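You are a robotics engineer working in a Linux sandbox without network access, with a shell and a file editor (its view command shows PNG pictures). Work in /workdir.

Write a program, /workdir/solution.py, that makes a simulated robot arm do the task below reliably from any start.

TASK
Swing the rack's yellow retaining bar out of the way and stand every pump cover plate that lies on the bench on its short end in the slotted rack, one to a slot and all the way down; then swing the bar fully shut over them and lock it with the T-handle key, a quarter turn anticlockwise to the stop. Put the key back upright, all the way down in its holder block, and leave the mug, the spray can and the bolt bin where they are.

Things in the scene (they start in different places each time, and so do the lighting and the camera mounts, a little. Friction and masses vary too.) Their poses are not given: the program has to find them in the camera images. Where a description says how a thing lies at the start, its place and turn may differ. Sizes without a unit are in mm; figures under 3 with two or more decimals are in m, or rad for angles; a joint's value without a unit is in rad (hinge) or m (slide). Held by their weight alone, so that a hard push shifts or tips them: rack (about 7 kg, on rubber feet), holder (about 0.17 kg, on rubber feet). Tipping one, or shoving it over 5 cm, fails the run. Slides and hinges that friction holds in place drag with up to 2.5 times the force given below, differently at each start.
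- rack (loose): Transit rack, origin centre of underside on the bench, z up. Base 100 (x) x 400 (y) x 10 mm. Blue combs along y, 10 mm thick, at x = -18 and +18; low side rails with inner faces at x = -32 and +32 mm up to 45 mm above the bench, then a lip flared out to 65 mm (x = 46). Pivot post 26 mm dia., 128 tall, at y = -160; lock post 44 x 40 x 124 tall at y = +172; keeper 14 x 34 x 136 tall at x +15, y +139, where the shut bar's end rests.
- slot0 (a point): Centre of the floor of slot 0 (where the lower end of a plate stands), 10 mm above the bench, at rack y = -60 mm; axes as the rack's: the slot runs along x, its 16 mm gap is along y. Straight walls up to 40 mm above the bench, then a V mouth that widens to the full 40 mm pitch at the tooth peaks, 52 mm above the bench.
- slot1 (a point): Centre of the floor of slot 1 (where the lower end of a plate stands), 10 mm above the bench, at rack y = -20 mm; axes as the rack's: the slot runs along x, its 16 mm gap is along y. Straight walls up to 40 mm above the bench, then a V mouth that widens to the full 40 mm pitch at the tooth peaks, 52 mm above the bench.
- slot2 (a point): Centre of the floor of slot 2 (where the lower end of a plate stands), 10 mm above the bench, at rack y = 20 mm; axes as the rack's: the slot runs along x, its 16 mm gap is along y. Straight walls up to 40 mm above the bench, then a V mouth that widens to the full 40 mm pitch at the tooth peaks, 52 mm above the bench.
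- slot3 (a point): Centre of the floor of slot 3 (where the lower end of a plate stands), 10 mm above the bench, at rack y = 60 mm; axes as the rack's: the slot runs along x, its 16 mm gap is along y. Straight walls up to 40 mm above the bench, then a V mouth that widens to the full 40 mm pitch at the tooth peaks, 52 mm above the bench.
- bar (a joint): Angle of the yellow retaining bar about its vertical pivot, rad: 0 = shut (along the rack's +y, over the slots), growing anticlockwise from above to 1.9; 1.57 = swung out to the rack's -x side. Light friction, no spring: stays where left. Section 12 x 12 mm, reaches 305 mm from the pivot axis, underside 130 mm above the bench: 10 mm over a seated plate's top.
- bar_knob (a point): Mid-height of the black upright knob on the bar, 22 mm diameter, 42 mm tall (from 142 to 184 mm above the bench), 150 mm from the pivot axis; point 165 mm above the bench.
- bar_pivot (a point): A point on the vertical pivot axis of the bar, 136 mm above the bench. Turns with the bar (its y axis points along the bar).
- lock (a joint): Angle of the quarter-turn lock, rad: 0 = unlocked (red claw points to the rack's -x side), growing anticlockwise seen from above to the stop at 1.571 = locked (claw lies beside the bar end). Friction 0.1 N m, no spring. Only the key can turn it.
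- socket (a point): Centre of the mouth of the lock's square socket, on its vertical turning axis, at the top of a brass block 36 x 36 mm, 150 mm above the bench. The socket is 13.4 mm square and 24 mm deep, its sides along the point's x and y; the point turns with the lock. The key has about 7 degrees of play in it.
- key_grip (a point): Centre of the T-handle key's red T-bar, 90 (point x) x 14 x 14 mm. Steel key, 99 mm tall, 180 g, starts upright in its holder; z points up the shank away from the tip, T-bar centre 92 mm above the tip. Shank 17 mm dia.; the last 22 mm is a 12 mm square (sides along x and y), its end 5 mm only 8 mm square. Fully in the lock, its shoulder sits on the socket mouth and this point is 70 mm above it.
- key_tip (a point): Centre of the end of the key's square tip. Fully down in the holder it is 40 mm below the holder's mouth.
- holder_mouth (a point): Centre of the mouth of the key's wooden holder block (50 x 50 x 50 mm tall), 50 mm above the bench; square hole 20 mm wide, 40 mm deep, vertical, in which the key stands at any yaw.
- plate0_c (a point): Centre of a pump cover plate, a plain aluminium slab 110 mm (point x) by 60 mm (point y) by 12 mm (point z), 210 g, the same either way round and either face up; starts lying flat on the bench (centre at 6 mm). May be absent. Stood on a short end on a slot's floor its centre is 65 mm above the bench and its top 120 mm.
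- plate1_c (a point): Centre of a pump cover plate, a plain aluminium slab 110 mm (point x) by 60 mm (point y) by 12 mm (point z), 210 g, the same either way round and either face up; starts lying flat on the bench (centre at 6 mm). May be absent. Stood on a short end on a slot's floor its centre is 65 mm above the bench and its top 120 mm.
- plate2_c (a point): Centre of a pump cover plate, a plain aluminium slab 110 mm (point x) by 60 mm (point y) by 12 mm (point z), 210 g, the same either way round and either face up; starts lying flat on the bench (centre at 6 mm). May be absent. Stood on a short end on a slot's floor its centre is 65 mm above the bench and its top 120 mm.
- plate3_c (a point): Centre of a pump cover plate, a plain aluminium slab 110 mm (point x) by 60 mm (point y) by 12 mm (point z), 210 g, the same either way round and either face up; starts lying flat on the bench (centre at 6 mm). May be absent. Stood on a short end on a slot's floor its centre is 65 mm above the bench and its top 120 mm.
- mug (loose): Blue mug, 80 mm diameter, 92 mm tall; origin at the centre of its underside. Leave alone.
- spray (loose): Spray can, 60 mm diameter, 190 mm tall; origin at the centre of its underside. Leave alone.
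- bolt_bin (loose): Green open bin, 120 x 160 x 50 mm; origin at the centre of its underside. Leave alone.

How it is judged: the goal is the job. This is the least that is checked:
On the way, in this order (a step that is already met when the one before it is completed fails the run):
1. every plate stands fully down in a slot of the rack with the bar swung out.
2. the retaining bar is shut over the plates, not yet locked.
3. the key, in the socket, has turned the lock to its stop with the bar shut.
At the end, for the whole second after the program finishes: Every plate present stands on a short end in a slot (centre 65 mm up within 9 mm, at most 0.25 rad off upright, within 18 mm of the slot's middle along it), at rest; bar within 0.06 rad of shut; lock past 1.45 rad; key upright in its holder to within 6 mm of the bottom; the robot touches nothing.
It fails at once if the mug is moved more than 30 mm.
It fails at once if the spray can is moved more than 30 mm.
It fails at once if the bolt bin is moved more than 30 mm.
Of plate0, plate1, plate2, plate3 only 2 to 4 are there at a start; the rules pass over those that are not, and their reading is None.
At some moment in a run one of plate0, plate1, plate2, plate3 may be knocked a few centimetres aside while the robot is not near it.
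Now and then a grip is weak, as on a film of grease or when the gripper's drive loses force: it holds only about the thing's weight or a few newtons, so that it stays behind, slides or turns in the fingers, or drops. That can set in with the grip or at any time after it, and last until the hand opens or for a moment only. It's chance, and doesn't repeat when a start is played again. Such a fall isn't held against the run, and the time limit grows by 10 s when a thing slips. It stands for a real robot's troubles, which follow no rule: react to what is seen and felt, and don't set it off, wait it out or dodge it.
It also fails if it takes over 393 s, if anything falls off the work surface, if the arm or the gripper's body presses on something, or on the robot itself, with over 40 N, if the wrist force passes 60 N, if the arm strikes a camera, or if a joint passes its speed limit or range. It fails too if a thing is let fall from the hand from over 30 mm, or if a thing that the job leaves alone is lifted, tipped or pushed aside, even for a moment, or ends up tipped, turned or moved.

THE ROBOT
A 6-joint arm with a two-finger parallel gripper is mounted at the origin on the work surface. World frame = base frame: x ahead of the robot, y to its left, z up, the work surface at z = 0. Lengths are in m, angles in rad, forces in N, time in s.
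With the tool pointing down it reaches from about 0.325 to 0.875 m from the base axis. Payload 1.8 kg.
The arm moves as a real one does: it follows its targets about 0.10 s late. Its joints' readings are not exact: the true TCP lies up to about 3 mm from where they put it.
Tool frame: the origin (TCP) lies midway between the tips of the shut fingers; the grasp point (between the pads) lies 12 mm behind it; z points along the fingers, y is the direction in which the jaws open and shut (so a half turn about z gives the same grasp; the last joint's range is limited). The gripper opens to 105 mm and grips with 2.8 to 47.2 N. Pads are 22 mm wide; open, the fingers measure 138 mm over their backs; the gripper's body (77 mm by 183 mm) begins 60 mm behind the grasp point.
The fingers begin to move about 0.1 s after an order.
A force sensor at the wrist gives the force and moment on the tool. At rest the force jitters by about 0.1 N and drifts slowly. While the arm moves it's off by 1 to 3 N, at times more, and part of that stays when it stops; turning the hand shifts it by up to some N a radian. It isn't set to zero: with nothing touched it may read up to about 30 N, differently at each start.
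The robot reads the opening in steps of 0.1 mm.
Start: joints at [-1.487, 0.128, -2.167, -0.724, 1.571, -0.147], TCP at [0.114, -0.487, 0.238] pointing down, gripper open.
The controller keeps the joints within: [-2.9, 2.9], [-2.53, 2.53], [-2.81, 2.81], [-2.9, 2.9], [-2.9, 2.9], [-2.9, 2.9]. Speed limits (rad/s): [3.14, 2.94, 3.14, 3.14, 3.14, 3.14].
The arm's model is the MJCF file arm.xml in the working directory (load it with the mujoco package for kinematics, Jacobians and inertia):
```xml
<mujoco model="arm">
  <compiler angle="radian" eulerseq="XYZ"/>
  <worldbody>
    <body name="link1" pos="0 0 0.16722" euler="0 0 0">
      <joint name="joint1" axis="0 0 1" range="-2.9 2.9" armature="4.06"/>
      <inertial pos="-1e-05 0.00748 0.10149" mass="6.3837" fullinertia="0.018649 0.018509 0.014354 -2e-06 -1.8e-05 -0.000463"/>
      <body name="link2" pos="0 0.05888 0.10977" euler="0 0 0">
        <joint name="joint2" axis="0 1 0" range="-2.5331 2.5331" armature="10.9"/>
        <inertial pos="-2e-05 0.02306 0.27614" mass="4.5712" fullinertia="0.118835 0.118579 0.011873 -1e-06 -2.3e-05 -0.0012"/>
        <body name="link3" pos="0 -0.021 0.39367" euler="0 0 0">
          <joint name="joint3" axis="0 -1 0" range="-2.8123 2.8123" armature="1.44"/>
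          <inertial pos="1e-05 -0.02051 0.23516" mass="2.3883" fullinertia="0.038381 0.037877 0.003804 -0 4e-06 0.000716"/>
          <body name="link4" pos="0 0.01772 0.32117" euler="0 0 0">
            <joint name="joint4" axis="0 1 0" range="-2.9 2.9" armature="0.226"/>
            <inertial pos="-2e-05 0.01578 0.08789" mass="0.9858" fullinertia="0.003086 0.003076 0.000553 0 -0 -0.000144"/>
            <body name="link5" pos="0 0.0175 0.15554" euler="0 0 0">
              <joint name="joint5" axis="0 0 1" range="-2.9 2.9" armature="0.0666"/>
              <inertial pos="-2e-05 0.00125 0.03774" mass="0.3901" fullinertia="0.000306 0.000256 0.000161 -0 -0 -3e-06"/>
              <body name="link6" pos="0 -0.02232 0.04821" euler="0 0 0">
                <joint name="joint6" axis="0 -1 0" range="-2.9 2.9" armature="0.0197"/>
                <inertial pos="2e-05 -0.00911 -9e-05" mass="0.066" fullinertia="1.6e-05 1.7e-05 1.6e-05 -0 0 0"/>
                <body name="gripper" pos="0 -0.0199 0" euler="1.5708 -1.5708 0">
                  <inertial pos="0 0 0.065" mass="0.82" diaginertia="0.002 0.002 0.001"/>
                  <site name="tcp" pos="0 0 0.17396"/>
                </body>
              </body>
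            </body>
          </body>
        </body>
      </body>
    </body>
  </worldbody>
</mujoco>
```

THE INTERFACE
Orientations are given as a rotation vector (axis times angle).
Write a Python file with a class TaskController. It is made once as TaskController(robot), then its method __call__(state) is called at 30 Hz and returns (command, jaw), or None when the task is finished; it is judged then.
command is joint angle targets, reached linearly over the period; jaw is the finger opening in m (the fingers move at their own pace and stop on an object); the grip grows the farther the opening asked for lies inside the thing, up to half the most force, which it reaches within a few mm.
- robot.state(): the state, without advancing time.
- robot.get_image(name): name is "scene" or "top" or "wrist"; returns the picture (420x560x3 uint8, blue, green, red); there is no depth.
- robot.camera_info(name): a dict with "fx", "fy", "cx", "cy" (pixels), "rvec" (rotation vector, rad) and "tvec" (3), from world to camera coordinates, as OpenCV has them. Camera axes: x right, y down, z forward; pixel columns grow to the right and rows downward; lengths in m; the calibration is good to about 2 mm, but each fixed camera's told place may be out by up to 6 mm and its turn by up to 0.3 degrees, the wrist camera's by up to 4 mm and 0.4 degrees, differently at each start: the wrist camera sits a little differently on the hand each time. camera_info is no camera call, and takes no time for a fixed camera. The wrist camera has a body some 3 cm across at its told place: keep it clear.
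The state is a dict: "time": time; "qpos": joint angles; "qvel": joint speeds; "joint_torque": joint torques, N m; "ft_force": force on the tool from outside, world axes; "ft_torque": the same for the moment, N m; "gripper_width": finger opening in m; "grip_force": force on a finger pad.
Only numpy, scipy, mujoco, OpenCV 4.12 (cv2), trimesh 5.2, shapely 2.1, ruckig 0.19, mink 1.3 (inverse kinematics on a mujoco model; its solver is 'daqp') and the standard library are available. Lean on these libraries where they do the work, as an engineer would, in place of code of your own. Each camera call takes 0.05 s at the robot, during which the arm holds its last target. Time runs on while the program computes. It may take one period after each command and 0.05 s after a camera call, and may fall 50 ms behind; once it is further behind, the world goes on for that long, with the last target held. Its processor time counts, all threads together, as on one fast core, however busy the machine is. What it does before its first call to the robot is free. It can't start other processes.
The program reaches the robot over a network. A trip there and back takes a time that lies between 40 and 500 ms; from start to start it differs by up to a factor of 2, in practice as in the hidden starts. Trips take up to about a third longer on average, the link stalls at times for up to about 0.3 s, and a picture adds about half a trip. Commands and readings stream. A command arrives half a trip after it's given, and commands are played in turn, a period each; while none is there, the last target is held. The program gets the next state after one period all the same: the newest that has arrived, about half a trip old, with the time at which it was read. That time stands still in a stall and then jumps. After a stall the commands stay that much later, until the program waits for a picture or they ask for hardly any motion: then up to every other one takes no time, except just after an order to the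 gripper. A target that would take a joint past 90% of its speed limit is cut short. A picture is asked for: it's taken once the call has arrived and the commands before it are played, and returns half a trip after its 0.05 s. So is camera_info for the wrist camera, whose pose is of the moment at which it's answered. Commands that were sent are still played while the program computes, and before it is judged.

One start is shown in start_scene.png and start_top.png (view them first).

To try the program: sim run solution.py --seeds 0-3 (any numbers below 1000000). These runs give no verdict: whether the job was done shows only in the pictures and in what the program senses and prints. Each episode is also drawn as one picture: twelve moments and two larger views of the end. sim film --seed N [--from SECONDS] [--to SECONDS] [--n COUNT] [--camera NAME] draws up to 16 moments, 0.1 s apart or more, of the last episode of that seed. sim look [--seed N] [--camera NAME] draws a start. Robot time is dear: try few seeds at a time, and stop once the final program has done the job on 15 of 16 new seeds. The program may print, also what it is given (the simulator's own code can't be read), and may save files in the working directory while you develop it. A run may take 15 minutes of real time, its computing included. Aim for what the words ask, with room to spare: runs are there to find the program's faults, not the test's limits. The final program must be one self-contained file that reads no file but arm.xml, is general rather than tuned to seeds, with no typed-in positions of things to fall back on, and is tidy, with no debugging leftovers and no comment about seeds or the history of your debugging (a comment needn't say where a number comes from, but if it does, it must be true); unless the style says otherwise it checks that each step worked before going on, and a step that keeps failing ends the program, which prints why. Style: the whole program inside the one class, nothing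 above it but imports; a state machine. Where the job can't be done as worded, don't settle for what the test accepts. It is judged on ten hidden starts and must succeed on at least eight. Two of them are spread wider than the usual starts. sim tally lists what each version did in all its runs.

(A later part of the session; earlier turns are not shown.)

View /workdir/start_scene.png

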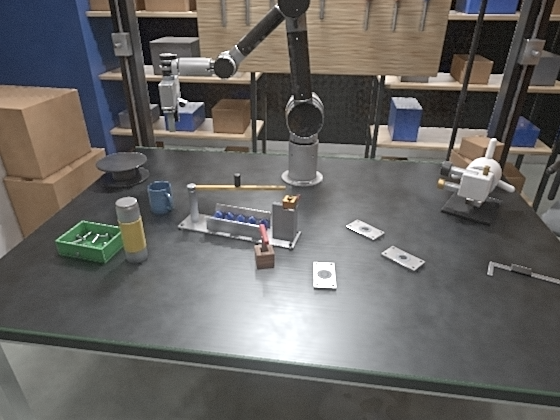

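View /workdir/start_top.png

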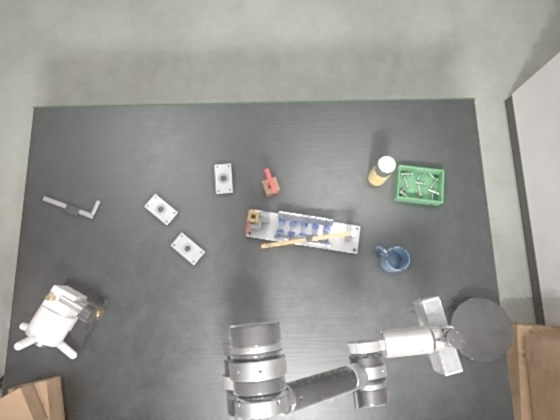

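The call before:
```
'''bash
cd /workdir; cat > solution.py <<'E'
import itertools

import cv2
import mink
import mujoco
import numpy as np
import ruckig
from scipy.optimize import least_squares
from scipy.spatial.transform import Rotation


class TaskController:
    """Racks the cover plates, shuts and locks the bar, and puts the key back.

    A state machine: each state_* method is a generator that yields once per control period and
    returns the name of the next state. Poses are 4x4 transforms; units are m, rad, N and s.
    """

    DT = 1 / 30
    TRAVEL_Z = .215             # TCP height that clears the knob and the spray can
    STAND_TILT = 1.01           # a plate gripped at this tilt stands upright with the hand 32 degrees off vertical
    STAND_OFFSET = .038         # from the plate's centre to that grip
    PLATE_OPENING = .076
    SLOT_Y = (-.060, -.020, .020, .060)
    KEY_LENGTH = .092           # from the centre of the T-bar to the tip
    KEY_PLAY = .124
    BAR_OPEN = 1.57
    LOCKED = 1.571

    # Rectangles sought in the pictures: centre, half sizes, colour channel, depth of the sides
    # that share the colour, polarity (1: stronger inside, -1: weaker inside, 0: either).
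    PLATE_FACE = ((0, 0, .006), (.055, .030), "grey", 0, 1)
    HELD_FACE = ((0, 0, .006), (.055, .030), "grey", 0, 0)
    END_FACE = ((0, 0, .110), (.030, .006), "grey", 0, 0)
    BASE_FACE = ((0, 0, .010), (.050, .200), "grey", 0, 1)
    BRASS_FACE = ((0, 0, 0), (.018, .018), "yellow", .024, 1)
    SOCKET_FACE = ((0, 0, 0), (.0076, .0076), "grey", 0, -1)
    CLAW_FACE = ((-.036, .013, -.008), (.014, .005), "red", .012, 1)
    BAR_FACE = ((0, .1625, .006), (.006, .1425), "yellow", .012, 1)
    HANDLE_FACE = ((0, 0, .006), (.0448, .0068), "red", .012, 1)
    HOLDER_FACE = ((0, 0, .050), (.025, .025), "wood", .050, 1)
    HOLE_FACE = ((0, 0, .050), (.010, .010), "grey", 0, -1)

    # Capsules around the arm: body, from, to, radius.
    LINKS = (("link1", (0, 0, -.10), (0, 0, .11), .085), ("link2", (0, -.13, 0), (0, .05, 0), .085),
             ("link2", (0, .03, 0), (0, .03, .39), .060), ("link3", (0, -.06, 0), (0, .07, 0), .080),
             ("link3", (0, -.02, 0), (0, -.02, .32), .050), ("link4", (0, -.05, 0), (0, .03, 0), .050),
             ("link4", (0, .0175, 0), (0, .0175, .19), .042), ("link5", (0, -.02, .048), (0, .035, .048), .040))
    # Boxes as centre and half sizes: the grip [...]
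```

        return [(side, self.STAND_OFFSET, self.STAND_TILT) for side in (1, -1)]

    @staticmethod
    def moving_grasps():
        return [(side, offset, tilt) for tilt in (0, .35, -.35, .7, -.6) for offset in (0, .02, -.02, .04, -.04)
                for side in (1, -1)]

    def approach(self, plate, grasp):
        """The viewing pose, the pose just above the plate and the gripping pose of a grasp."""
        side, offset, tilt = grasp
        frame = plate @ self.pose(yaw=0 if side > 0 else np.pi)
        x, z = .012 * np.sin(tilt) - offset, .011 * abs(np.sin(tilt)) - .004
        return [frame @ self.tool((x - back, 0, z + up), 0, tilt)
                for back, up in ((.09 * tilt, .19), (0, .018), (0, 0))]

    def can_grasp(self, plate, grasp, slack=0., without=None):
        view, above, target = self.approach(plate, grasp)
        others = [T for T in self.lying if T is not plate and T is not without]
        world = self.world(self.PLATE_OPENING, others, -slack)
        path = [target, above] + [self.between(above, view, u) for u in np.linspace(.1, 1, 8)]
        path += [self.raised(target, up) for up in (.05, .1, .15, .21)]
        return self.is_clear(world, path, shun_clutter=grasp in self.standing_grasps() and not slack)

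    def plan_new_place(self):
        """The nearest place that allows a standing grasp, and the TCP poses that lead there."""
        here = self.fk(self.q)
        places = []
        for radius, turn, twist in itertools.product((.42, .48, .54, .60), np.arange(-.8, .81, .1), (0, -.4, .4)):
            azimuth = self.azimuth(self.plate) + turn
            for side in (-1, 1):
                place = self.pose(radius * np.cos(azimuth), radius * np.sin(azimuth), .006,
                                  azimuth + side * np.pi / 2 + twist)
                angle = abs(self.wrap(self.heading(place) - self.heading(self.plate)))
                places.append((self.distance(place, self.plate) + .04 * angle + .1 * abs(twist), place))
        carrying = self.world(.06, self.lying, .004, self.plate_box(self.held))
        for _, place in sorted(places, key=lambda p: p[0]):
            if any(self.distance(place, T) < .13 for T in self.lying):
                continue
            target = self.approach(place, self.grasp)[2]
            if not (self.is_clear(carrying, [target, self.raised(target, .024)], shun_clutter=True)
                    and self.can_grasp(place, self.grasp)
                    and any(self.can_grasp(place, grasp, slack=-.004) for grasp in self.standing_grasps())):
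                continue
            for up in (0, .10, .19):
                path = [here, self.raised(here, up), self.raised(target, .024 + up), self.raised(target, .024)]
                if self.is_clear(carrying, [self.between(a, b, u) for a, b in zip(path, path[1:])
                                            for u in np.linspace(.1, 1, 10)]):
                    return place, path[1:] + [target]
        raise RuntimeError("there is no free place to lay the plate")

    def plan_slot(self):
        """A free slot and the plate's pose in it, for the least arm travel; None if none can be reached."""
        side = self.grasp[0]
        options = []
        for slot, lean in itertools.product(range(len(self.SLOT_Y)), (1, -1)):
            seat = (self.rack @ self.pose(0, self.SLOT_Y[slot], .066, lean * np.pi / 2, np.pi / 2)
                    @ self.pose(yaw=0 if side > 0 else np.pi))
            q = self.reach(seat @ np.linalg.inv(self.held))
            if slot not in self.seated and q is not None:
                options.append((abs(q - self.q).max() + 5 * lean * self.SLOT_Y[slot], slot, seat))
        for margin in (0, -.004):
            world = self.world(.080, self.lying, margin)
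            for _, slot, seat in sorted(options, key=lambda o: o[0]):
                target = seat @ np.linalg.inv(self.held)
                if self.is_clear(world, [self.raised(target, up) for up in (0, .02, .05, .125)]):
                    return slot, seat
        return None

    # ------------------------------------------------------------------ collision model

    def pivot(self, angle):
        return self.rack @ self.pose(0, -.160, .136, angle)

    def socket(self):
        return self.rack @ self.pose(0, .172, .150, self.lock)

    @staticmethod
    def plate_box(T):
        return T, (.055, .030, .006)

    @staticmethod
    def finger_boxes(opening):
        return [((0, side * (opening / 2 + .00825), -.036), (.011, .00825, .036)) for side in (-1, 1)]

    def world(self, opening, plates, margin=0., payload=None):
        """A MuJoCo model of the arm among the known things, each grown by a safety margin."""
        spec = mujoco.MjSpec.from_file("arm.xml")

        def add_box(body, T, half, contype, conaffinity):
            body.add_geom(type=mujoco.mjtGeom.mjGEOM_BOX, pos=T[:3, 3], size=half, contype=contype,
                          conaffinity=conaffinity, quat=Rotation.from_matrix(T[:3, :3]).as_quat(scalar_first=True))

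        # Contact bits: 1 meets the things, 2 meets the bench, 4 meets the robot's own column.
        for name, start, end, radius in self.LINKS:
            column = name in ("link1", "link2")
            spec.body(name).add_geom(type=mujoco.mjtGeom.mjGEOM_CAPSULE, fromto=start + end, size=(radius, 0, 0),
                                     contype=0 if column else 3, conaffinity=4 if column else 0)
        hand, flange = spec.body("gripper"), self.pose(z=self.model.site_pos[0, 2])
        add_box(hand, flange @ self.pose(*self.BODY[0]), self.BODY[1], 7, 0)
        add_box(hand, flange @ self.hand_eye, (.018,) * 3, 7, 0)
        for centre, half in self.finger_boxes(opening):
            add_box(hand, flange @ self.pose(*centre), half, 5, 0)
        if payload is not None:
            add_box(hand, flange @ payload[0], payload[1], 5, 0)

        things = [(self.rack @ self.pose(*centre), half, .007) for centre, half in self.RACK]
        things += [(self.pivot(self.bar) @ self.pose(0, .1525), (.006, .1525, .006), .007),
                   (self.pivot(self.bar) @ self.pose(0, .150, .027), (.011, .011, .021), .007),
                   (self.holder @ self.pose(z=.025), (.025, .025, .025), .005)]
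        if self.key is not None:
            things += [(self.key, (.045, .007, .007), .007), (self.key @ self.pose(z=-.046), (.009, .009, .046), .007)]
        things += [(self.rack @ self.pose(0, self.SLOT_Y[slot], .065), (.028, .012, .057), .002) for slot in self.seated]
        things += [(*self.plate_box(T), .003) for T in plates]
        for T, half, grow in things:
            add_box(spec.worldbody, T, np.add(half, grow + margin), 0, 1)
        add_box(spec.worldbody, self.pose(z=-.1), (2, 2, .108), 0, 2)
        model = spec.compile()
        return model, mujoco.MjData(model)

    def collides(self, world, q):
        model, data = world
        data.qpos[:] = q + self.joint_offset
        mujoco.mj_kinematics(model, data)
        mujoco.mj_collision(model, data)
        return data.ncon > 0

    def is_clear(self, world, poses, shun_clutter=False):
        """Whether the arm can pass through the TCP poses, well inside its range and touching nothing."""
        q = None
        for T in poses:
            q = self.reach(T) if q is None else self.ik(T, q)
            if q is None or abs(q[5]) > 2.75 or q[2] > -.45 or not .35 < q[4] < 2.8 or self.collides(world, q):
                return False
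            if shun_clutter and self.over_clutter(world):
                return False
        return True

    def over_clutter(self, world):
        """Whether a low part of the arm, as last posed in world, is over something unidentified."""
        model, data = world
        points, radii = [], []
        for g in np.flatnonzero(model.geom_contype):
            size = model.geom_size[g]
            if model.geom_type[g] == mujoco.mjtGeom.mjGEOM_CAPSULE:
                local, radius = np.outer(np.linspace(-1, 1, 5), (0, 0, size[1])), size[0]
            else:
                local, radius = np.array(list(itertools.product((-1, 0, 1), repeat=3))) * size, .015
            points.append(data.geom_xpos[g] + local @ data.geom_xmat[g].reshape(3, 3).T)
            radii += [radius] * len(local)
        points, radii = np.vstack(points), np.array(radii)
        view = self.view(self.top)
        pixels = self.project(self.top, points, view).clip(0, np.array(self.clutter.shape[::-1]) - 1)
        room = self.sample(self.clutter, pixels) * self.apply(view, points)[:, 2] / self.top["K"][0, 0]
        return bool(np.any((room < radii) & (points[:, 2] - radii < .2)))

    # ------------------------------------------------------------------ motion

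    def hold(self, seconds):
        for _ in range(round(seconds / self.DT)):
            yield

    def settle(self, seconds=.2):
        """Waits until the robot has played every command; the wrist camera's query is answered only then."""
        yield from self.hold(seconds)
        before = self.state["time"]
        self.robot.camera_info("wrist")
        self.state = self.robot.state()
        self.trips.append(self.state["time"] - before)

    def profile(self, start, end, speed, accel):
        """Jerk-limited positions from start to end, one per period."""
        n = len(start)
        goal = ruckig.InputParameter(n)
        goal.current_position, goal.target_position = list(start), list(end)
        goal.max_velocity, goal.max_acceleration, goal.max_jerk = [speed] * n, [accel] * n, [6 * accel] * n
        goal.synchronization = ruckig.Synchronization.Phase
        path = ruckig.Trajectory(n)
        ruckig.Ruckig(n).calculate(goal, path)
        ticks = max(1, int(np.ceil(path.duration / self.DT)))
        return [np.array(path.at_time(t)[0]) for t in np.linspace(0, path.duration, ticks + 1)[1:]]

    def travel(self, T, speed=1.5):
        """A joint-space move to T, by way of higher poses if the direct one would pass too close."""
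        goal, here = self.reach(T), self.fk(self.q)
        if goal is None:
            raise RuntimeError("a pose is out of reach")
        payload = None
        if self.held is not None:
            payload = self.plate_box(self.held) if self.key is not None else (
                self.held @ self.pose(z=-.046), (.009, .009, .046))
        for margin, up in itertools.product((.012, 0), (0, .04, .08, .14)):
            world = self.world(self.jaw, self.lying, margin, payload)
            stops = [self.q] + [self.reach(self.raised(X, up)) for X in (here, T) if up] + [goal]
            if any(q is None for q in stops):
                continue
            if not any(self.collides(world, q) for a, b in zip(stops, stops[1:])
                       for q in np.linspace(a, b, 3 + int(abs(b - a).max() / .04))[1:-1]):
                for q in stops[1:]:
                    for self.q in self.profile(self.q, q, speed, 2 * speed):
                        yield
                return
        raise RuntimeError("there is no free path")

    def follow(self, path, speed, force=None, lead=None, torque=None):
        """Moves the TCP along path(0..1). Returns False if a force or a moment about z stopped it.

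        The command never runs more than lead ahead of the reported position, which bounds the
        force of a contact however late the news of it comes.
        """
        marks = [path(u) for u in np.linspace(0, 1, 9)]
        length = sum(max(self.distance(a, b, 3), .15 * np.linalg.norm(self.rotation(a, b)))
                     for a, b in zip(marks, marks[1:]))
        if lead:
            speed = min(speed, lead / (np.median(self.trips) + .2))
        force0, torque0 = self.state["ft_force"], self.state["ft_torque"][2]

        def blocked():
            return ((force and np.linalg.norm(self.state["ft_force"] - force0) > force)
                    or (torque and abs(self.state["ft_torque"][2] - torque0) > torque))

        for s, in self.profile([0], [length], speed, .7) if length > 1e-5 else []:
            T = path(s / length)
            for _ in range(90):
                if not lead or blocked() or self.distance(T, self.tcp(), 3) < lead + .001:
                    break
                yield
            if blocked():
                self.q = np.array(self.state["qpos"])
                yield from self.settle()
                return False
            q = self.ik(T, self.q)
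            if q is None or abs(q - self.q).max() > .1:
                raise RuntimeError("a path leaves the arm's range")
            self.q = q
            yield
        if force or torque:
            yield from self.settle()
        return not blocked()

    def line(self, T, speed, **guards):
        start = self.fk(self.q)
        return (yield from self.follow(lambda u: self.between(start, T, u), speed, **guards))

    def rise(self):
        here = self.fk(self.q)
        if here[2, 3] < self.TRAVEL_Z:
            yield from self.line(self.raised(here, self.TRAVEL_Z - here[2, 3]), .25)

    def grip(self, opening):
        """Shuts the fingers and returns the width at which they stop."""
        self.jaw = opening
        yield from self.settle(.65)
        return self.state["gripper_width"]

    def let_go(self, opening):
        self.jaw, self.held = opening, None
        yield from self.hold(.5)
        yield from self.rise()

    # ------------------------------------------------------------------ kinematics

    def fk(self, q):
        self.data.qpos[:] = q + self.joint_offset
        mujoco.mj_kinematics(self.model, self.data)
        T = np.eye(4)
        T[:3, :3], T[:3, 3] = self.data.site_xmat[0].reshape(3, 3), self.data.site_xpos[0]
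        return T

    def tcp(self):
        return self.fk(self.state["qpos"])

    def ik(self, T, seed):
        """Joint readings near seed that put the TCP at T, or None."""
        self.config.update(np.clip(seed + self.joint_offset, *(.99 * self.model.jnt_range.T)))
        self.task.set_target(mink.SE3.from_matrix(T))
        for _ in range(20):
            if np.linalg.norm(self.task.compute_error(self.config)) < 2e-5:
                q = self.config.q - self.joint_offset
                return q if np.all(abs(q) < self.model.jnt_range[:, 1] - .04) else None
            step = mink.solve_ik(self.config, [self.task], 1., "daqp", limits=self.limits)
            self.config.integrate_inplace(step, min(1., .5 / (abs(step).max() + 1e-9)))
        return None

    def reach(self, T):
        """The elbow-up solution for T with the wrist pointing outward, or None."""
        azimuth = self.azimuth(T) - .1
        twist = np.clip(self.wrap(azimuth - np.arctan2(T[0, 1], -T[1, 1])), -2.6, 2.6)
        return self.ik(T, np.array([azimuth, .3, -1.9, -.6, np.pi / 2, twist]))

    def tool(self, point, yaw, tilt=0.):
        """TCP pose with the camera's side facing yaw and the fingertips swung toward that side by tilt."""
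        return self.pose(*point, yaw, -tilt, np.pi)

    def aim(self, point, yaw, distance, tilt=0.):
        """TCP pose that has a point in the clear part of the wrist picture."""
        azimuth = np.arctan2(point[1], point[0])
        T = self.tool((0, 0, 0), azimuth + np.clip(self.wrap(yaw - azimuth), -2.3, 2.3), tilt)
        T[:3, 3] = point - T[:3, :3] @ (self.hand_eye[:3, 3] + (-.015, 0, distance))
        return T

    def nearest_yaw(self, T, yaw, period):
        """Of the yaws a whole period apart, the one that leaves the last joint nearest mid-range at T."""
        return self.azimuth(T) + self.wrap(yaw - self.azimuth(T), period)

    @staticmethod
    def pose(x=0., y=0., z=0., yaw=0., pitch=0., roll=0.):
        """A transform; array arguments give a stack of them."""
        x, y, z, yaw, pitch, roll = np.broadcast_arrays(x, y, z, yaw, pitch, roll)
        T = np.zeros(x.shape + (4, 4))
        angles = np.stack([yaw, pitch, roll], -1).reshape(-1, 3)
        T[..., :3, :3] = Rotation.from_euler("ZYX", angles).as_matrix().reshape(x.shape + (3, 3))
        T[..., :, 3] = np.stack([x, y, z, np.ones(x.shape)], -1)
        return T

    @staticmethod
    def apply(T, points):
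        shift = T[..., None, :3, 3] if T.ndim > 2 else T[:3, 3]
        return np.asarray(points) @ np.swapaxes(T[..., :3, :3], -1, -2) + shift

    @staticmethod
    def raised(T, height):
        T = T.copy()
        T[2, 3] += height
        return T

    @staticmethod
    def rotation(a, b):
        return Rotation.from_matrix(a[:3, :3].T @ b[:3, :3]).as_rotvec()

    def between(self, a, b, u):
        T = a + u * (b - a)
        T[:3, :3] = a[:3, :3] @ Rotation.from_rotvec(u * self.rotation(a, b)).as_matrix()
        return T

    @staticmethod
    def distance(a, b, axes=2):
        return np.linalg.norm(a[:axes, 3] - b[:axes, 3])

    @staticmethod
    def heading(T):
        return np.arctan2(T[1, 0], T[0, 0])

    @staticmethod
    def azimuth(T):
        return np.arctan2(T[1, 3], T[0, 3])

    @staticmethod
    def radius(T):
        return np.hypot(T[0, 3], T[1, 3])

    @staticmethod
    def wrap(angle, period=2 * np.pi):
        return (angle + period / 2) % period - period / 2

    # ------------------------------------------------------------------ finding things

    def rack_parts(self, x, y, yaw, lock=0.):
        rack = self.pose(x, y, 0, yaw)
        socket = rack @ self.pose(0, .172, .150, lock)
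        return [(rack, self.BASE_FACE), (socket, self.BRASS_FACE), (socket, self.SOCKET_FACE)]

    def find_rack(self, top):
        """The pose of the rack: the brass block that has the rack's base under it. None if there is none."""
        best, rack = .7, None
        shifts = np.arange(-.006, .007, .003)
        dx, dy, yaw = (a.ravel() for a in np.meshgrid(shifts, shifts, np.arange(-np.pi, np.pi, .015)))
        for _, x, y, _ in self.find_rectangles(top, self.BRASS_FACE, .150, (.5, 0), .5, .003, .5)[:6]:
            guess = np.c_[x + dx + .172 * np.sin(yaw), y + dy - .172 * np.cos(yaw), yaw]
            parts = self.rack_parts(*guess.T)[:2]
            score = sum(self.contrast(top, T, face, .005) for T, face in parts)
            if score.max() > best:
                best, rack = score.max(), parts[0][0][score.argmax()]
        return rack

    def calibrate(self, shots):
        """Bundle adjustment over the edges of the rack, the key and the plates. True if they fit."""
        told, plates = self.hand_eye, self.lying

        def parts(x):
            self.hand_eye, self.joint_offset = told @ self.pose(*x[:6]), x[6:12]
            return (self.rack_parts(*x[12:16]) + [(self.pose(*x[16:20]), self.HANDLE_FACE)]
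                    + [(self.pose(p[0], p[1], .006, p[2]), self.PLATE_FACE) for p in x[20:].reshape(-1, 3)])

        start = [0] * 12 + [*self.rack[:2, 3], self.heading(self.rack), 0, *self.key[:3, 3], self.heading(self.key)]
        spread = [.003] * 3 + [.005] * 3 + [.002] * 6 + [.02, .02, .1, .1] + [.02, .02, .002, .1]
        for T in plates:
            start += [*T[:2, 3], self.heading(T)]
            spread += [.02, .02, .1]
        x, share = self.fit(shots, parts, start, spread, (12, 6, 3, 2))
        placed = parts(x)
        self.say(f"calib {(x[:12]*1e3).round(1)} {share.round(2)} lock {x[15]:.3f} rack {x[12:15].round(3)} key {x[16:20].round(4)}")
        self.rack, self.lock, self.key = placed[0][0], x[15], placed[3][0]
        self.holder = self.pose(*self.key[:2, 3])
        self.measure_holder([shot for shot in shots])
        self.measure_bar(*shots)

        def seen_from_top(x):
            self.top_shift = self.pose(*x)
            return [part for part, s in zip(placed, share) if s > .45]

        seen_from_top(self.fit([self.top], seen_from_top, np.zeros(6), [.004] * 6, (4, 2))[0])
        return share[0] > .35 and share[1] > .5

    def measure_bar(self, *shots):
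        angles = np.arange(-.06, 1.95, .01)
        score = sum(self.contrast(shot, self.pivot(angles), self.BAR_FACE, .005) for shot in shots)
        if score.max() < .25:
            raise RuntimeError("the bar is not in sight")
        (self.bar,), share = self.fit(shots, lambda x: [(self.pivot(x[0]), self.BAR_FACE)], [angles[score.argmax()]], [.1])
        self.say(f"bar {self.bar:.3f} {score.max():.2f} {share.round(2)}")

    def measure_lock(self, shot):
        """The lock's angle, and the rack's place once more, from a picture over the socket."""
        angles = np.arange(-.1, 1.7, .02)
        sockets = self.rack @ self.pose(0, .172, .150, angles)
        score = sum(self.contrast(shot, sockets, face, .002) for face in (self.BRASS_FACE, self.CLAW_FACE))
        start = [*self.rack[:2, 3], angles[score.argmax()]]
        yaw = self.heading(self.rack)
        x, share = self.fit([shot], lambda x: self.rack_parts(x[0], x[1], yaw, x[2]), start, (.001, .001, .1))
        self.say(f"lock {x[2]:.3f} {start[2]:.2f} {score.max():.2f} {((x - start)[:2] * 1e3).round(2)} {share.round(2)}")
        if share[1] < .4:
            raise RuntimeError("the lock is not in sight")
        self.rack, self.lock = self.pose(x[0], x[1], 0, yaw), x[2]

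    def measure_holder(self, shots):
        shifts = np.arange(-.012, .013, .003)
        guess = np.array(list(itertools.product(self.holder[0, 3] + shifts, self.holder[1, 3] + shifts,
                                                np.arange(0, np.pi / 2, .08))))
        poses = self.pose(guess[:, 0], guess[:, 1], 0, guess[:, 2])
        score = sum(self.contrast(shot, poses, face, .003) for shot in shots for face in (self.HOLDER_FACE, self.HOLE_FACE))
        x, share = self.fit(shots, lambda x: [(self.pose(x[0], x[1], 0, x[2]), face)
                                              for face in (self.HOLDER_FACE, self.HOLE_FACE)],
                            guess[score.argmax()], (.005, .005, .1), (4, 2))
        self.say(f"holder {((x[:2] - self.holder[:2, 3]) * 1e3).round(2)} {share.round(2)}")
        if share[0] > .3:
            self.holder = self.pose(x[0], x[1], 0, x[2])

    def measure_key(self, shots):
        """Fits the standing key's T-bar near its last known place. True if it is there."""
        finds = self.find_rectangles(shots[0], self.HANDLE_FACE, self.key[2, 3], self.key[:2, 3], .09, .0015, .4)
        if not finds:
            return False
        x, share = self.fit(shots, lambda x: [(self.pose(*x), self.HANDLE_FACE)],
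                            (*finds[0][1:3], self.key[2, 3], finds[0][3], 0), (.01, .01, .01, .1, .05), (10, 5, 2))
        self.say(f"key {x.round(4)} {share.round(2)} off {((x[:2] - self.holder[:2, 3]) * 1e3).round(2)}")
        if share[0] < .6:
            return False
        self.key = self.pose(*x[:4], x[4] if abs(x[4]) > .03 else 0)
        return True

    def find_plates(self, shot, centre, radius, cell, least):
        """Poses of the plates that lie flat on the bench within a square."""
        plates = []
        for _, *guess in self.find_rectangles(shot, self.PLATE_FACE, .012, centre, radius, cell, least):
            x, share = self.fit([shot], lambda x: [(self.pose(x[0], x[1], .006, x[2]), self.PLATE_FACE)],
                                guess, (.01, .01, .1), (3, 2))
            T = self.pose(x[0], x[1], .006, x[2])
            on_rack = np.all(abs(self.apply(np.linalg.inv(self.rack), T[:3, 3])[:2]) < (.07, .22))
            likeness = self.plate_likeness(shot, T)
            if share[0] > .55 and likeness > .75 and not on_rack and .25 < self.radius(T) < .9:
                plates.append((likeness + share[0], T))
        kept = []
        for _, T in sorted(plates, key=lambda p: -p[0]):
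            if not any(np.all(abs(self.apply(np.linalg.inv(K), T[:3, 3])[:2]) < (.08, .055)) for K in kept):
                kept.append(T)
        return kept

    def plate_likeness(self, shot, T):
        """The share of a plate's rim that is even, colourless and brighter than its surroundings."""
        points, outward = self.outline(self.PLATE_FACE)
        to_camera = self.view(shot) @ T
        rim = np.stack([self.project(shot, points + d * outward, to_camera) for d in (-.005, -.010, .004, .007)])
        grey = self.sample(shot["grey"], rim)
        inside, outside = grey[:2].max(0), grey[2:].min(0)
        tint = abs(self.sample(shot["wood"], rim[:2])).max(0)
        good = (inside > outside + 8) & (abs(inside / np.median(inside + 1) - 1) < .15) & (tint < 25)
        free = self.sample(shot["free"], rim).min(0) > .5
        return (good & free).sum() / max(free.sum(), 50)

    def update_plates(self, top):
        """Replaces what is known of the bench with a picture from above, except where the arm hides it."""
        outline = self.outline(self.PLATE_FACE)[0]
        self.lying = [T for T in self.lying
                      if self.sample(top["free"], self.project(top, outline, self.view(top) @ T)).mean() < .95]
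        found = self.find_plates(top, (.5, 0), .7, .0035, .75)
        self.remember([T for T in found if all(self.distance(T, P) > .015 for P in self.phantoms)])
        self.total = max(self.total, min(len(self.SLOT_Y), len(found) + len(self.seated)))
        self.say(f"plates {[(T[:2, 3].round(3).tolist(), round(float(self.heading(T)), 2)) for T in self.lying]}")

    def remember(self, plates):
        self.lying = [T for T in self.lying if all(self.distance(T, P) > .055 for P in plates)] + plates

    def find_held_plate(self, shot):
        """The plate's pose in the tool frame; between the pads it can only slide and pitch."""
        tcp, pad = self.fk(shot["q"]), self.pose(-.008, 0, -.008)
        rest = np.linalg.inv(pad) @ self.held

        def placed(x, z, pitch):
            return tcp @ pad @ self.pose(x, 0, z, 0, pitch) @ rest

        def refined(start):
            return self.fit([shot], lambda x: [(placed(*x), self.HELD_FACE)], start, (.001, .001, .02), (4, 2))

        x, share = refined((0, 0, 0))
        if share[0] < .7:
            shifts = np.arange(-.024, .025, .003)
            guess = np.array(list(itertools.product(shifts, shifts, np.arange(-1.7, 1.7, .03))))
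            score = self.contrast(shot, placed(*guess.T), self.HELD_FACE, .002)
            for start in guess[np.argsort(-score)[:6]]:
                other, other_share = refined(start)
                if other_share[0] > share[0] + .1:
                    x, share = other, other_share
        self.say(f"held {(x * 1e3).round(1)} {share.round(2)}")
        return np.linalg.inv(tcp) @ placed(*x)

    def is_seated(self, shot, slot):
        """Whether the top end of a plate shows at the height of one that stands on the slot's floor."""
        def placed(x, z, lean):
            return self.rack @ self.pose(x, self.SLOT_Y[slot], .010 + z, 0, 0, lean)

        guess = np.array(list(itertools.product((-.002, 0, .002), (0,), np.arange(-.15, .151, .01))))
        score = self.contrast(shot, placed(*guess.T), self.END_FACE, .002)
        x, share = self.fit([shot], lambda x: [(placed(*x), self.END_FACE)], guess[score.argmax()], (.003, .005, .05), (3, 2))
        self.say(f"slot {slot} {score.max():.2f} {x.round(4)} {share.round(2)}")
        return score.max() > .5 and share[0] > .7 and abs(x[1]) < .005

    def find_clutter(self, top):
        """For each pixel, the distance to the nearest edge that belongs to no known thing."""
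        edges = cv2.Canny(cv2.GaussianBlur(top["grey"], (0, 0), 1).astype(np.uint8), 60, 120) * (top["free"] > .5)
        known = [(self.rack @ self.pose(z=.07), (.05, .2, .08)), (self.pivot(self.bar) @ self.pose(0, .15, .02), (.01, .16, .03)),
                 (self.holder @ self.pose(z=.055), (.045, .045, .055))] + [self.plate_box(T) for T in self.lying]
        for T, half in known:
            self.blank(top, edges, self.view(top) @ T, np.add(half, .015))
        return cv2.distanceTransform((edges == 0).astype(np.uint8), cv2.DIST_L2, 3)

    # ------------------------------------------------------------------ pictures

    def look(self, camera="wrist"):
        """Takes a picture, the wrist camera's with the arm at rest."""
        for _ in range(4):
            yield from self.hold(.35 if camera == "wrist" else self.DT)
            image = self.robot.get_image(camera)
            self.state = self.robot.state()
            if camera != "wrist" or abs(self.state["qvel"]).max() < .02:
                break
        if camera not in self.cameras:
            self.cameras[camera] = self.robot.camera_info(camera)
        return self.make_shot(camera, image, self.state)

    def make_shot(self, camera, image, state):
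        """A picture's colour channels and geometry, with the robot masked out of its 'free' channel."""
        info, q = self.cameras[camera], np.array(state["qpos"])
        b, g, r = cv2.split(image.astype(np.float32))
        view = np.eye(4)
        view[:3, :3], view[:3, 3] = Rotation.from_rotvec(info["rvec"]).as_matrix(), info["tvec"]
        shot = {"camera": camera, "view": view, "q": q, "free": np.zeros(b.shape, np.float32),
                "K": np.array([[info["fx"], 0, info["cx"]], [0, info["fy"], info["cy"]], [0, 0, 1]]),
                "grey": (b + g + r) / 3, "red": np.minimum(r - g, r - 2 * g + b).clip(0),
                "yellow": np.minimum(r, g) - b, "wood": r - b}
        shot["free"][3:-3, 3:-3] = 1
        boxes = self.finger_boxes(state["gripper_width"])
        if camera == "wrist":
            if self.hand_eye is None:
                self.hand_eye = np.linalg.inv(view @ self.fk(q))
            boxes += [((0, 0, -.121), (.040, .1, .009)), ((0, 0, -.091), (.016, .1, .019))]
        else:
            boxes += [self.BODY, ((.072, 0, -.154), (.02, .02, .02))]
            self.fk(q)
            for name, start, end, radius in self.LINKS:
                body = self.data.body(name)
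                for centre in np.linspace(start, end, 8) @ body.xmat.reshape(3, 3).T + body.xpos:
                    size = (radius + .008) * info["fx"] / self.apply(view, centre)[2]
                    cv2.circle(shot["free"], self.project(shot, centre, view).astype(int), int(size), 0, -1)
        tool = self.view(shot) @ self.fk(q)
        for centre, half in boxes:
            self.blank(shot, shot["free"], tool @ self.pose(*centre), np.add(half, .001 if camera == "wrist" else .01))
        return shot

    def blank(self, shot, image, to_camera, half):
        corners = np.array(list(itertools.product((-1, 1), repeat=3))) * half
        cv2.fillConvexPoly(image, cv2.convexHull(self.project(shot, corners, to_camera).astype(np.int32)), 0)

    def view(self, shot):
        """World to camera, by the present calibration."""
        if shot["camera"] == "wrist":
            return np.linalg.inv(self.fk(shot["q"]) @ self.hand_eye)
        return self.top_shift @ shot["view"] if shot["camera"] == "top" else shot["view"]

    def project(self, shot, points, to_camera):
        p = self.apply(to_camera, points) @ shot["K"].T
        return p[..., :2] / np.maximum(p[..., 2:], 1e-3)

    @staticmethod
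    def sample(image, pixels):
        flat = pixels.reshape(-1, pixels.shape[-2], 2).astype(np.float32)
        rows = [cv2.remap(image, flat[i:i + 30000], None, cv2.INTER_LINEAR) for i in range(0, len(flat), 30000)]
        return np.vstack(rows).reshape(pixels.shape[:-1])

    @staticmethod
    def outline(face, eye=None, count=None):
        """Points along a face's sides and their outward directions; given the eye, along its silhouette."""
        centre, half, _, depth, _ = face
        points, outward = [], []
        for axis, sign in itertools.product((0, 1), (1, -1)):
            span = half[1 - axis]
            p = np.zeros((count or int(np.clip(span / .002, 5, 24)), 3))
            p[:, axis] = sign * half[axis]
            p[:, 1 - axis] = np.linspace(-1, 1, len(p)) * max(span - .004, .55 * span)
            if eye is not None and sign * (eye[axis] - centre[axis]) > half[axis]:
                p[:, 2] = -depth
            points.append(p + centre)
            outward.append(np.tile(sign * np.eye(3)[axis], (len(p), 1)))
        return np.vstack(points), np.vstack(outward)

    def contrast(self, shot, poses, face, gap):
        """How well a face's visible outline stands out at each of many poses, up to 1."""
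        points, outward = self.outline(face, count=10)
        to_camera = self.view(shot) @ poses
        inner, outer = (self.project(shot, points + s * gap * outward, to_camera) for s in (-1, 1))
        free = self.sample(shot["free"], inner) * self.sample(shot["free"], outer)
        step = self.sample(shot[face[2]], inner) - self.sample(shot[face[2]], outer)
        step = face[4] * step if face[4] else abs(step)
        return (np.tanh(step / 30) * free).sum(-1) / np.maximum(free.sum(-1), 20)

    def find_rectangles(self, shot, face, z, centre, radius, cell, least):
        """Searches a level square at height z for a face: (score, x, y, yaw) of each find, best first."""
        n, half, view = int(radius / cell), np.array(face[1]) / cell, self.view(shot)
        finds = []
        for yaw in np.arange(0, np.pi, np.pi / 30):
            plane = self.pose(*centre, z, yaw) @ self.pose(-n * cell, -n * cell)
            warp = shot["K"] @ ((view @ plane)[:3, [0, 1, 3]] * [cell, cell, 1])
            flat, free = (cv2.warpPerspective(shot[k], warp, (2 * n, 2 * n), flags=cv2.INTER_LINEAR | cv2.WARP_INVERSE_MAP)
                          for k in (face[2], "free"))
            sides = []
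            for axis in (0, 1):
                slope = np.clip(cv2.Sobel(flat, cv2.CV_32F, 1 - axis, axis) / 80, -1, 1) * free
                length = int(1.8 * half[1 - axis]) | 1
                slope = cv2.blur(slope, (length, 1) if axis else (1, length))
                sides += [s * np.roll(slope, s * round(half[axis]), 1 - axis) for s in (1, -1)]
            score = (np.minimum.reduce(sides) + sum(sides) / 4) / 2
            for row, col in np.argwhere((score > least) & (score >= cv2.dilate(score, np.ones((7, 7))))):
                finds.append((score[row, col], *self.apply(plane, [col * cell, row * cell, 0])[:2], yaw))
        kept = []
        for find in sorted(finds, reverse=True):
            if all(np.hypot(find[1] - k[1], find[2] - k[2]) > .045 for k in kept):
                kept.append(find)
        return kept

    def find_edges(self, shot, T, face, reach):
        """Edges within reach pixels of a face's outline: model points, pixels, normals, and the count looked for."""
        to_camera = self.view(shot) @ T
        points, outward = self.outline(face, np.linalg.inv(to_camera)[:3, 3])
        pixels = self.project(shot, points, to_camera)
        along, across = (self.project(shot, points + .001 * d, to_camera) - pixels
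                         for d in (np.cross([0, 0, 1], outward), outward))
        normals = along[:, ::-1] * [1, -1] / (np.linalg.norm(along, axis=1, keepdims=True) + 1e-9)
        normals *= np.sign((across * normals).sum(1))[:, None]
        steps = np.arange(-reach - 1.5, reach + 1.6, .5)
        lines = pixels[:, None] + steps[:, None] * normals[:, None]
        level = self.sample(shot[face[2]], lines)
        slope = (level[:, :-4] + level[:, 1:-3] - level[:, 3:-1] - level[:, 4:]) / 2
        slope, steps = face[4] * slope if face[4] else abs(slope), steps[2:-2]
        peak = (slope[:, 1:-1] >= slope[:, :-2]) & (slope[:, 1:-1] > slope[:, 2:])
        merit = peak * slope[:, 1:-1] * np.exp(-.5 * (steps[1:-1] / reach) ** 2)
        best = merit.argmax(1) + 1
        a, b, c = (slope[np.arange(len(points)), best + k] for k in (-1, 0, 1))
        shift = steps[best] + .25 * (a - c) / np.minimum(a - 2 * b + c, -1e-6)
        visible = self.sample(shot["free"], lines).min(1) > .5
        good = visible & (merit.max(1) > 7)
        return points[good], (pixels + shift[:, None] * normals)[good], normals[good], visible.sum()

    def fit(self, shots, parts, start, spread, reaches=(6, 3, 2)):
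        """Fits the parameters x of parts(x) -> [(pose, face)] to the edges in the pictures.

        Returns x and, for each part, the share of its visible outline that lies on an edge.
        """
        start, spread = np.array(start, float), np.array(spread, float)

        def errors(u):
            placed = parts(start + u * spread)
            rows = [[np.zeros(0)] for _ in placed]
            for shot, edges in zip(shots, found):
                view = self.view(shot)
                for row, (T, _), (points, pixels, normals, _) in zip(rows, placed, edges):
                    if len(points):
                        row.append(((self.project(shot, points, view @ T) - pixels) * normals).sum(1))
            return [np.concatenate(row) for row in rows]

        u = np.zeros(len(start))
        for reach in reaches:
            placed = parts(start + u * spread)
            found = [[self.find_edges(shot, T, face, reach) for T, face in placed] for shot in shots]
            u = least_squares(lambda v: np.concatenate(errors(v) + [v]), u, loss="cauchy", f_scale=reach / 4,
                              max_nfev=8).x
        sought = np.array([[e[3] for e in edges] for edges in found]).sum(0)
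        hits = np.array([(abs(e) < 1.2).sum() for e in errors(u)])
        return start + u * spread, hits / np.maximum(sought, 12)
E
python - <<'E'
s=open('/workdir/solution.py').read()
s=s.replace("""                self.held[1, 3] = 0
""","""                self.held[1, 3] = 0
""").replace("""                    yield from self.line(self.raised(target, .05), .08, force=15)
""","""                    self.key = None
                    yield from self.line(self.raised(target, .05), .08, force=15)
""").replace("self.key[2, 3] * 0 + .27",".27")
open('/workdir/solution.py','w').write(s)
E
cat > dev/tail.py <<'E'


_Base = TaskController
class TaskController(_Base):
    def __init__(s, robot):
        super().__init__(robot); s.S=[]; s.L=[]; s.id=None
    def make_shot(s, camera, image, state):
        shot=super().make_shot(camera,image,state)
        import copy
        s.S.append(dict(camera=camera,im=image,st=state,phase=s.phase,mem=copy.deepcopy({k:getattr(s,k) for k in 'cameras joint_offset hand_eye top_shift rack holder key bar lock lying seated plate grasp slot held q jaw'.split()})))
        return shot
    def dump(s):
        import pickle
        pickle.dump((s.S,s.L),open(f'data/r_{s.id}.pkl','wb')); print('id',s.id,'trip',np.median(s.trips).round(2))
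    def __call__(s, st):
        if s.id is None: s.id='%d_%d'%(abs(st['qpos'][0])*1e4,abs(st['qpos'][5])*1e4); print('id',s.id)
        try: r=super().__call__(st)
        except Exception:
            import traceback; print(traceback.format_exc()); r=None
        s.L.append((st,s.q.copy(),s.jaw,s.phase))
        if r is None: s.dump()
        return r
E
cat > dev/run.sh <<'E'
#!/bin/bash
cd /workdir; cat solution.py dev/tail.py > dev/logged.py; sim run dev/logged.py --seeds $1
E
chmod +x dev/run.sh
cat > dev/t6.py <<'E'
import sys,pickle,time; sys.path.insert(0,'.')
from solution import *
S,L=pickle.load(open('data/p2.pkl','rb'))
out=[]
for i in list(range(1,13))+list(range(15,51)):
    c=TaskController(None); c.say=lambda t:None; c.state=S[0]['st']; c.q=S[0]['q']; c.cameras={'top':S[0]['ci'],'wrist':S[1]['ci']}
    im=cv2.imread(f'pics/look_{i}.png')
    def look(cam='wrist'):
        return c.make_shot(cam,im if cam=='top' else S[1]['im'],c.state); yield
    c.look=look
    t=time.time()
    try: next(c.state_survey())
    except StopIteration as e: r=e.value
    if r!='calibrate': print(i,r); continue
    t1=time.time(); c.bar=1.57; c.holder=c.holder@c.pose(yaw=.5); res=[]
    c.q=c.reach(c.tool((.5,-.1,.25),0))
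    while c.lying:
        ch=next(((g,p) for G in (c.standing_grasps(),c.moving_grasps()) for g,p in itertools.product(G,c.lying) if c.can_grasp(p,g)),None)
        if ch is None: res.append('NOROOM'); break
        c.grasp,c.plate=ch; c.lying=[p for p in c.lying if p is not c.plate]
        T=c.approach(c.plate,c.grasp)[2]; c.held=np.linalg.inv(T)@c.plate; c.q=c.reach(c.raised(T,.024))
        if c.grasp in c.standing_grasps():
            pl=c.plan_slot()
            if pl is None: res.append('NOSLOT'); break
            res.append('s%d'%pl[0]); c.seated.add(pl[0])
        else:
            try: p,path=c.plan_new_place()
            except RuntimeError: res.append('NOPLACE'); break
            res.append(('m',c.grasp[1:],round(float(c.distance(p,c.plate)),2),round(float(path[0][2,3]),2))); c.lying.append(p)
    print(i,c.total,res,round(t1-t,1),round(time.time()-t1,1))
    im[c.top['free']<.5]//=2; im[c.clutter<1]=(0,0,255); out.append(im)
cv2.imwrite('m.png',np.vstack([np.hstack(out[k*3:k*3+3]) for k in range(3)]))
E
OMP_NUM_THREADS=1 python dev/t6.py
```

View /workdir/m.png

```text
Still running in the background as job /tmp/bash_jobs.1000/67ddf00a192c (pid 6410).
```

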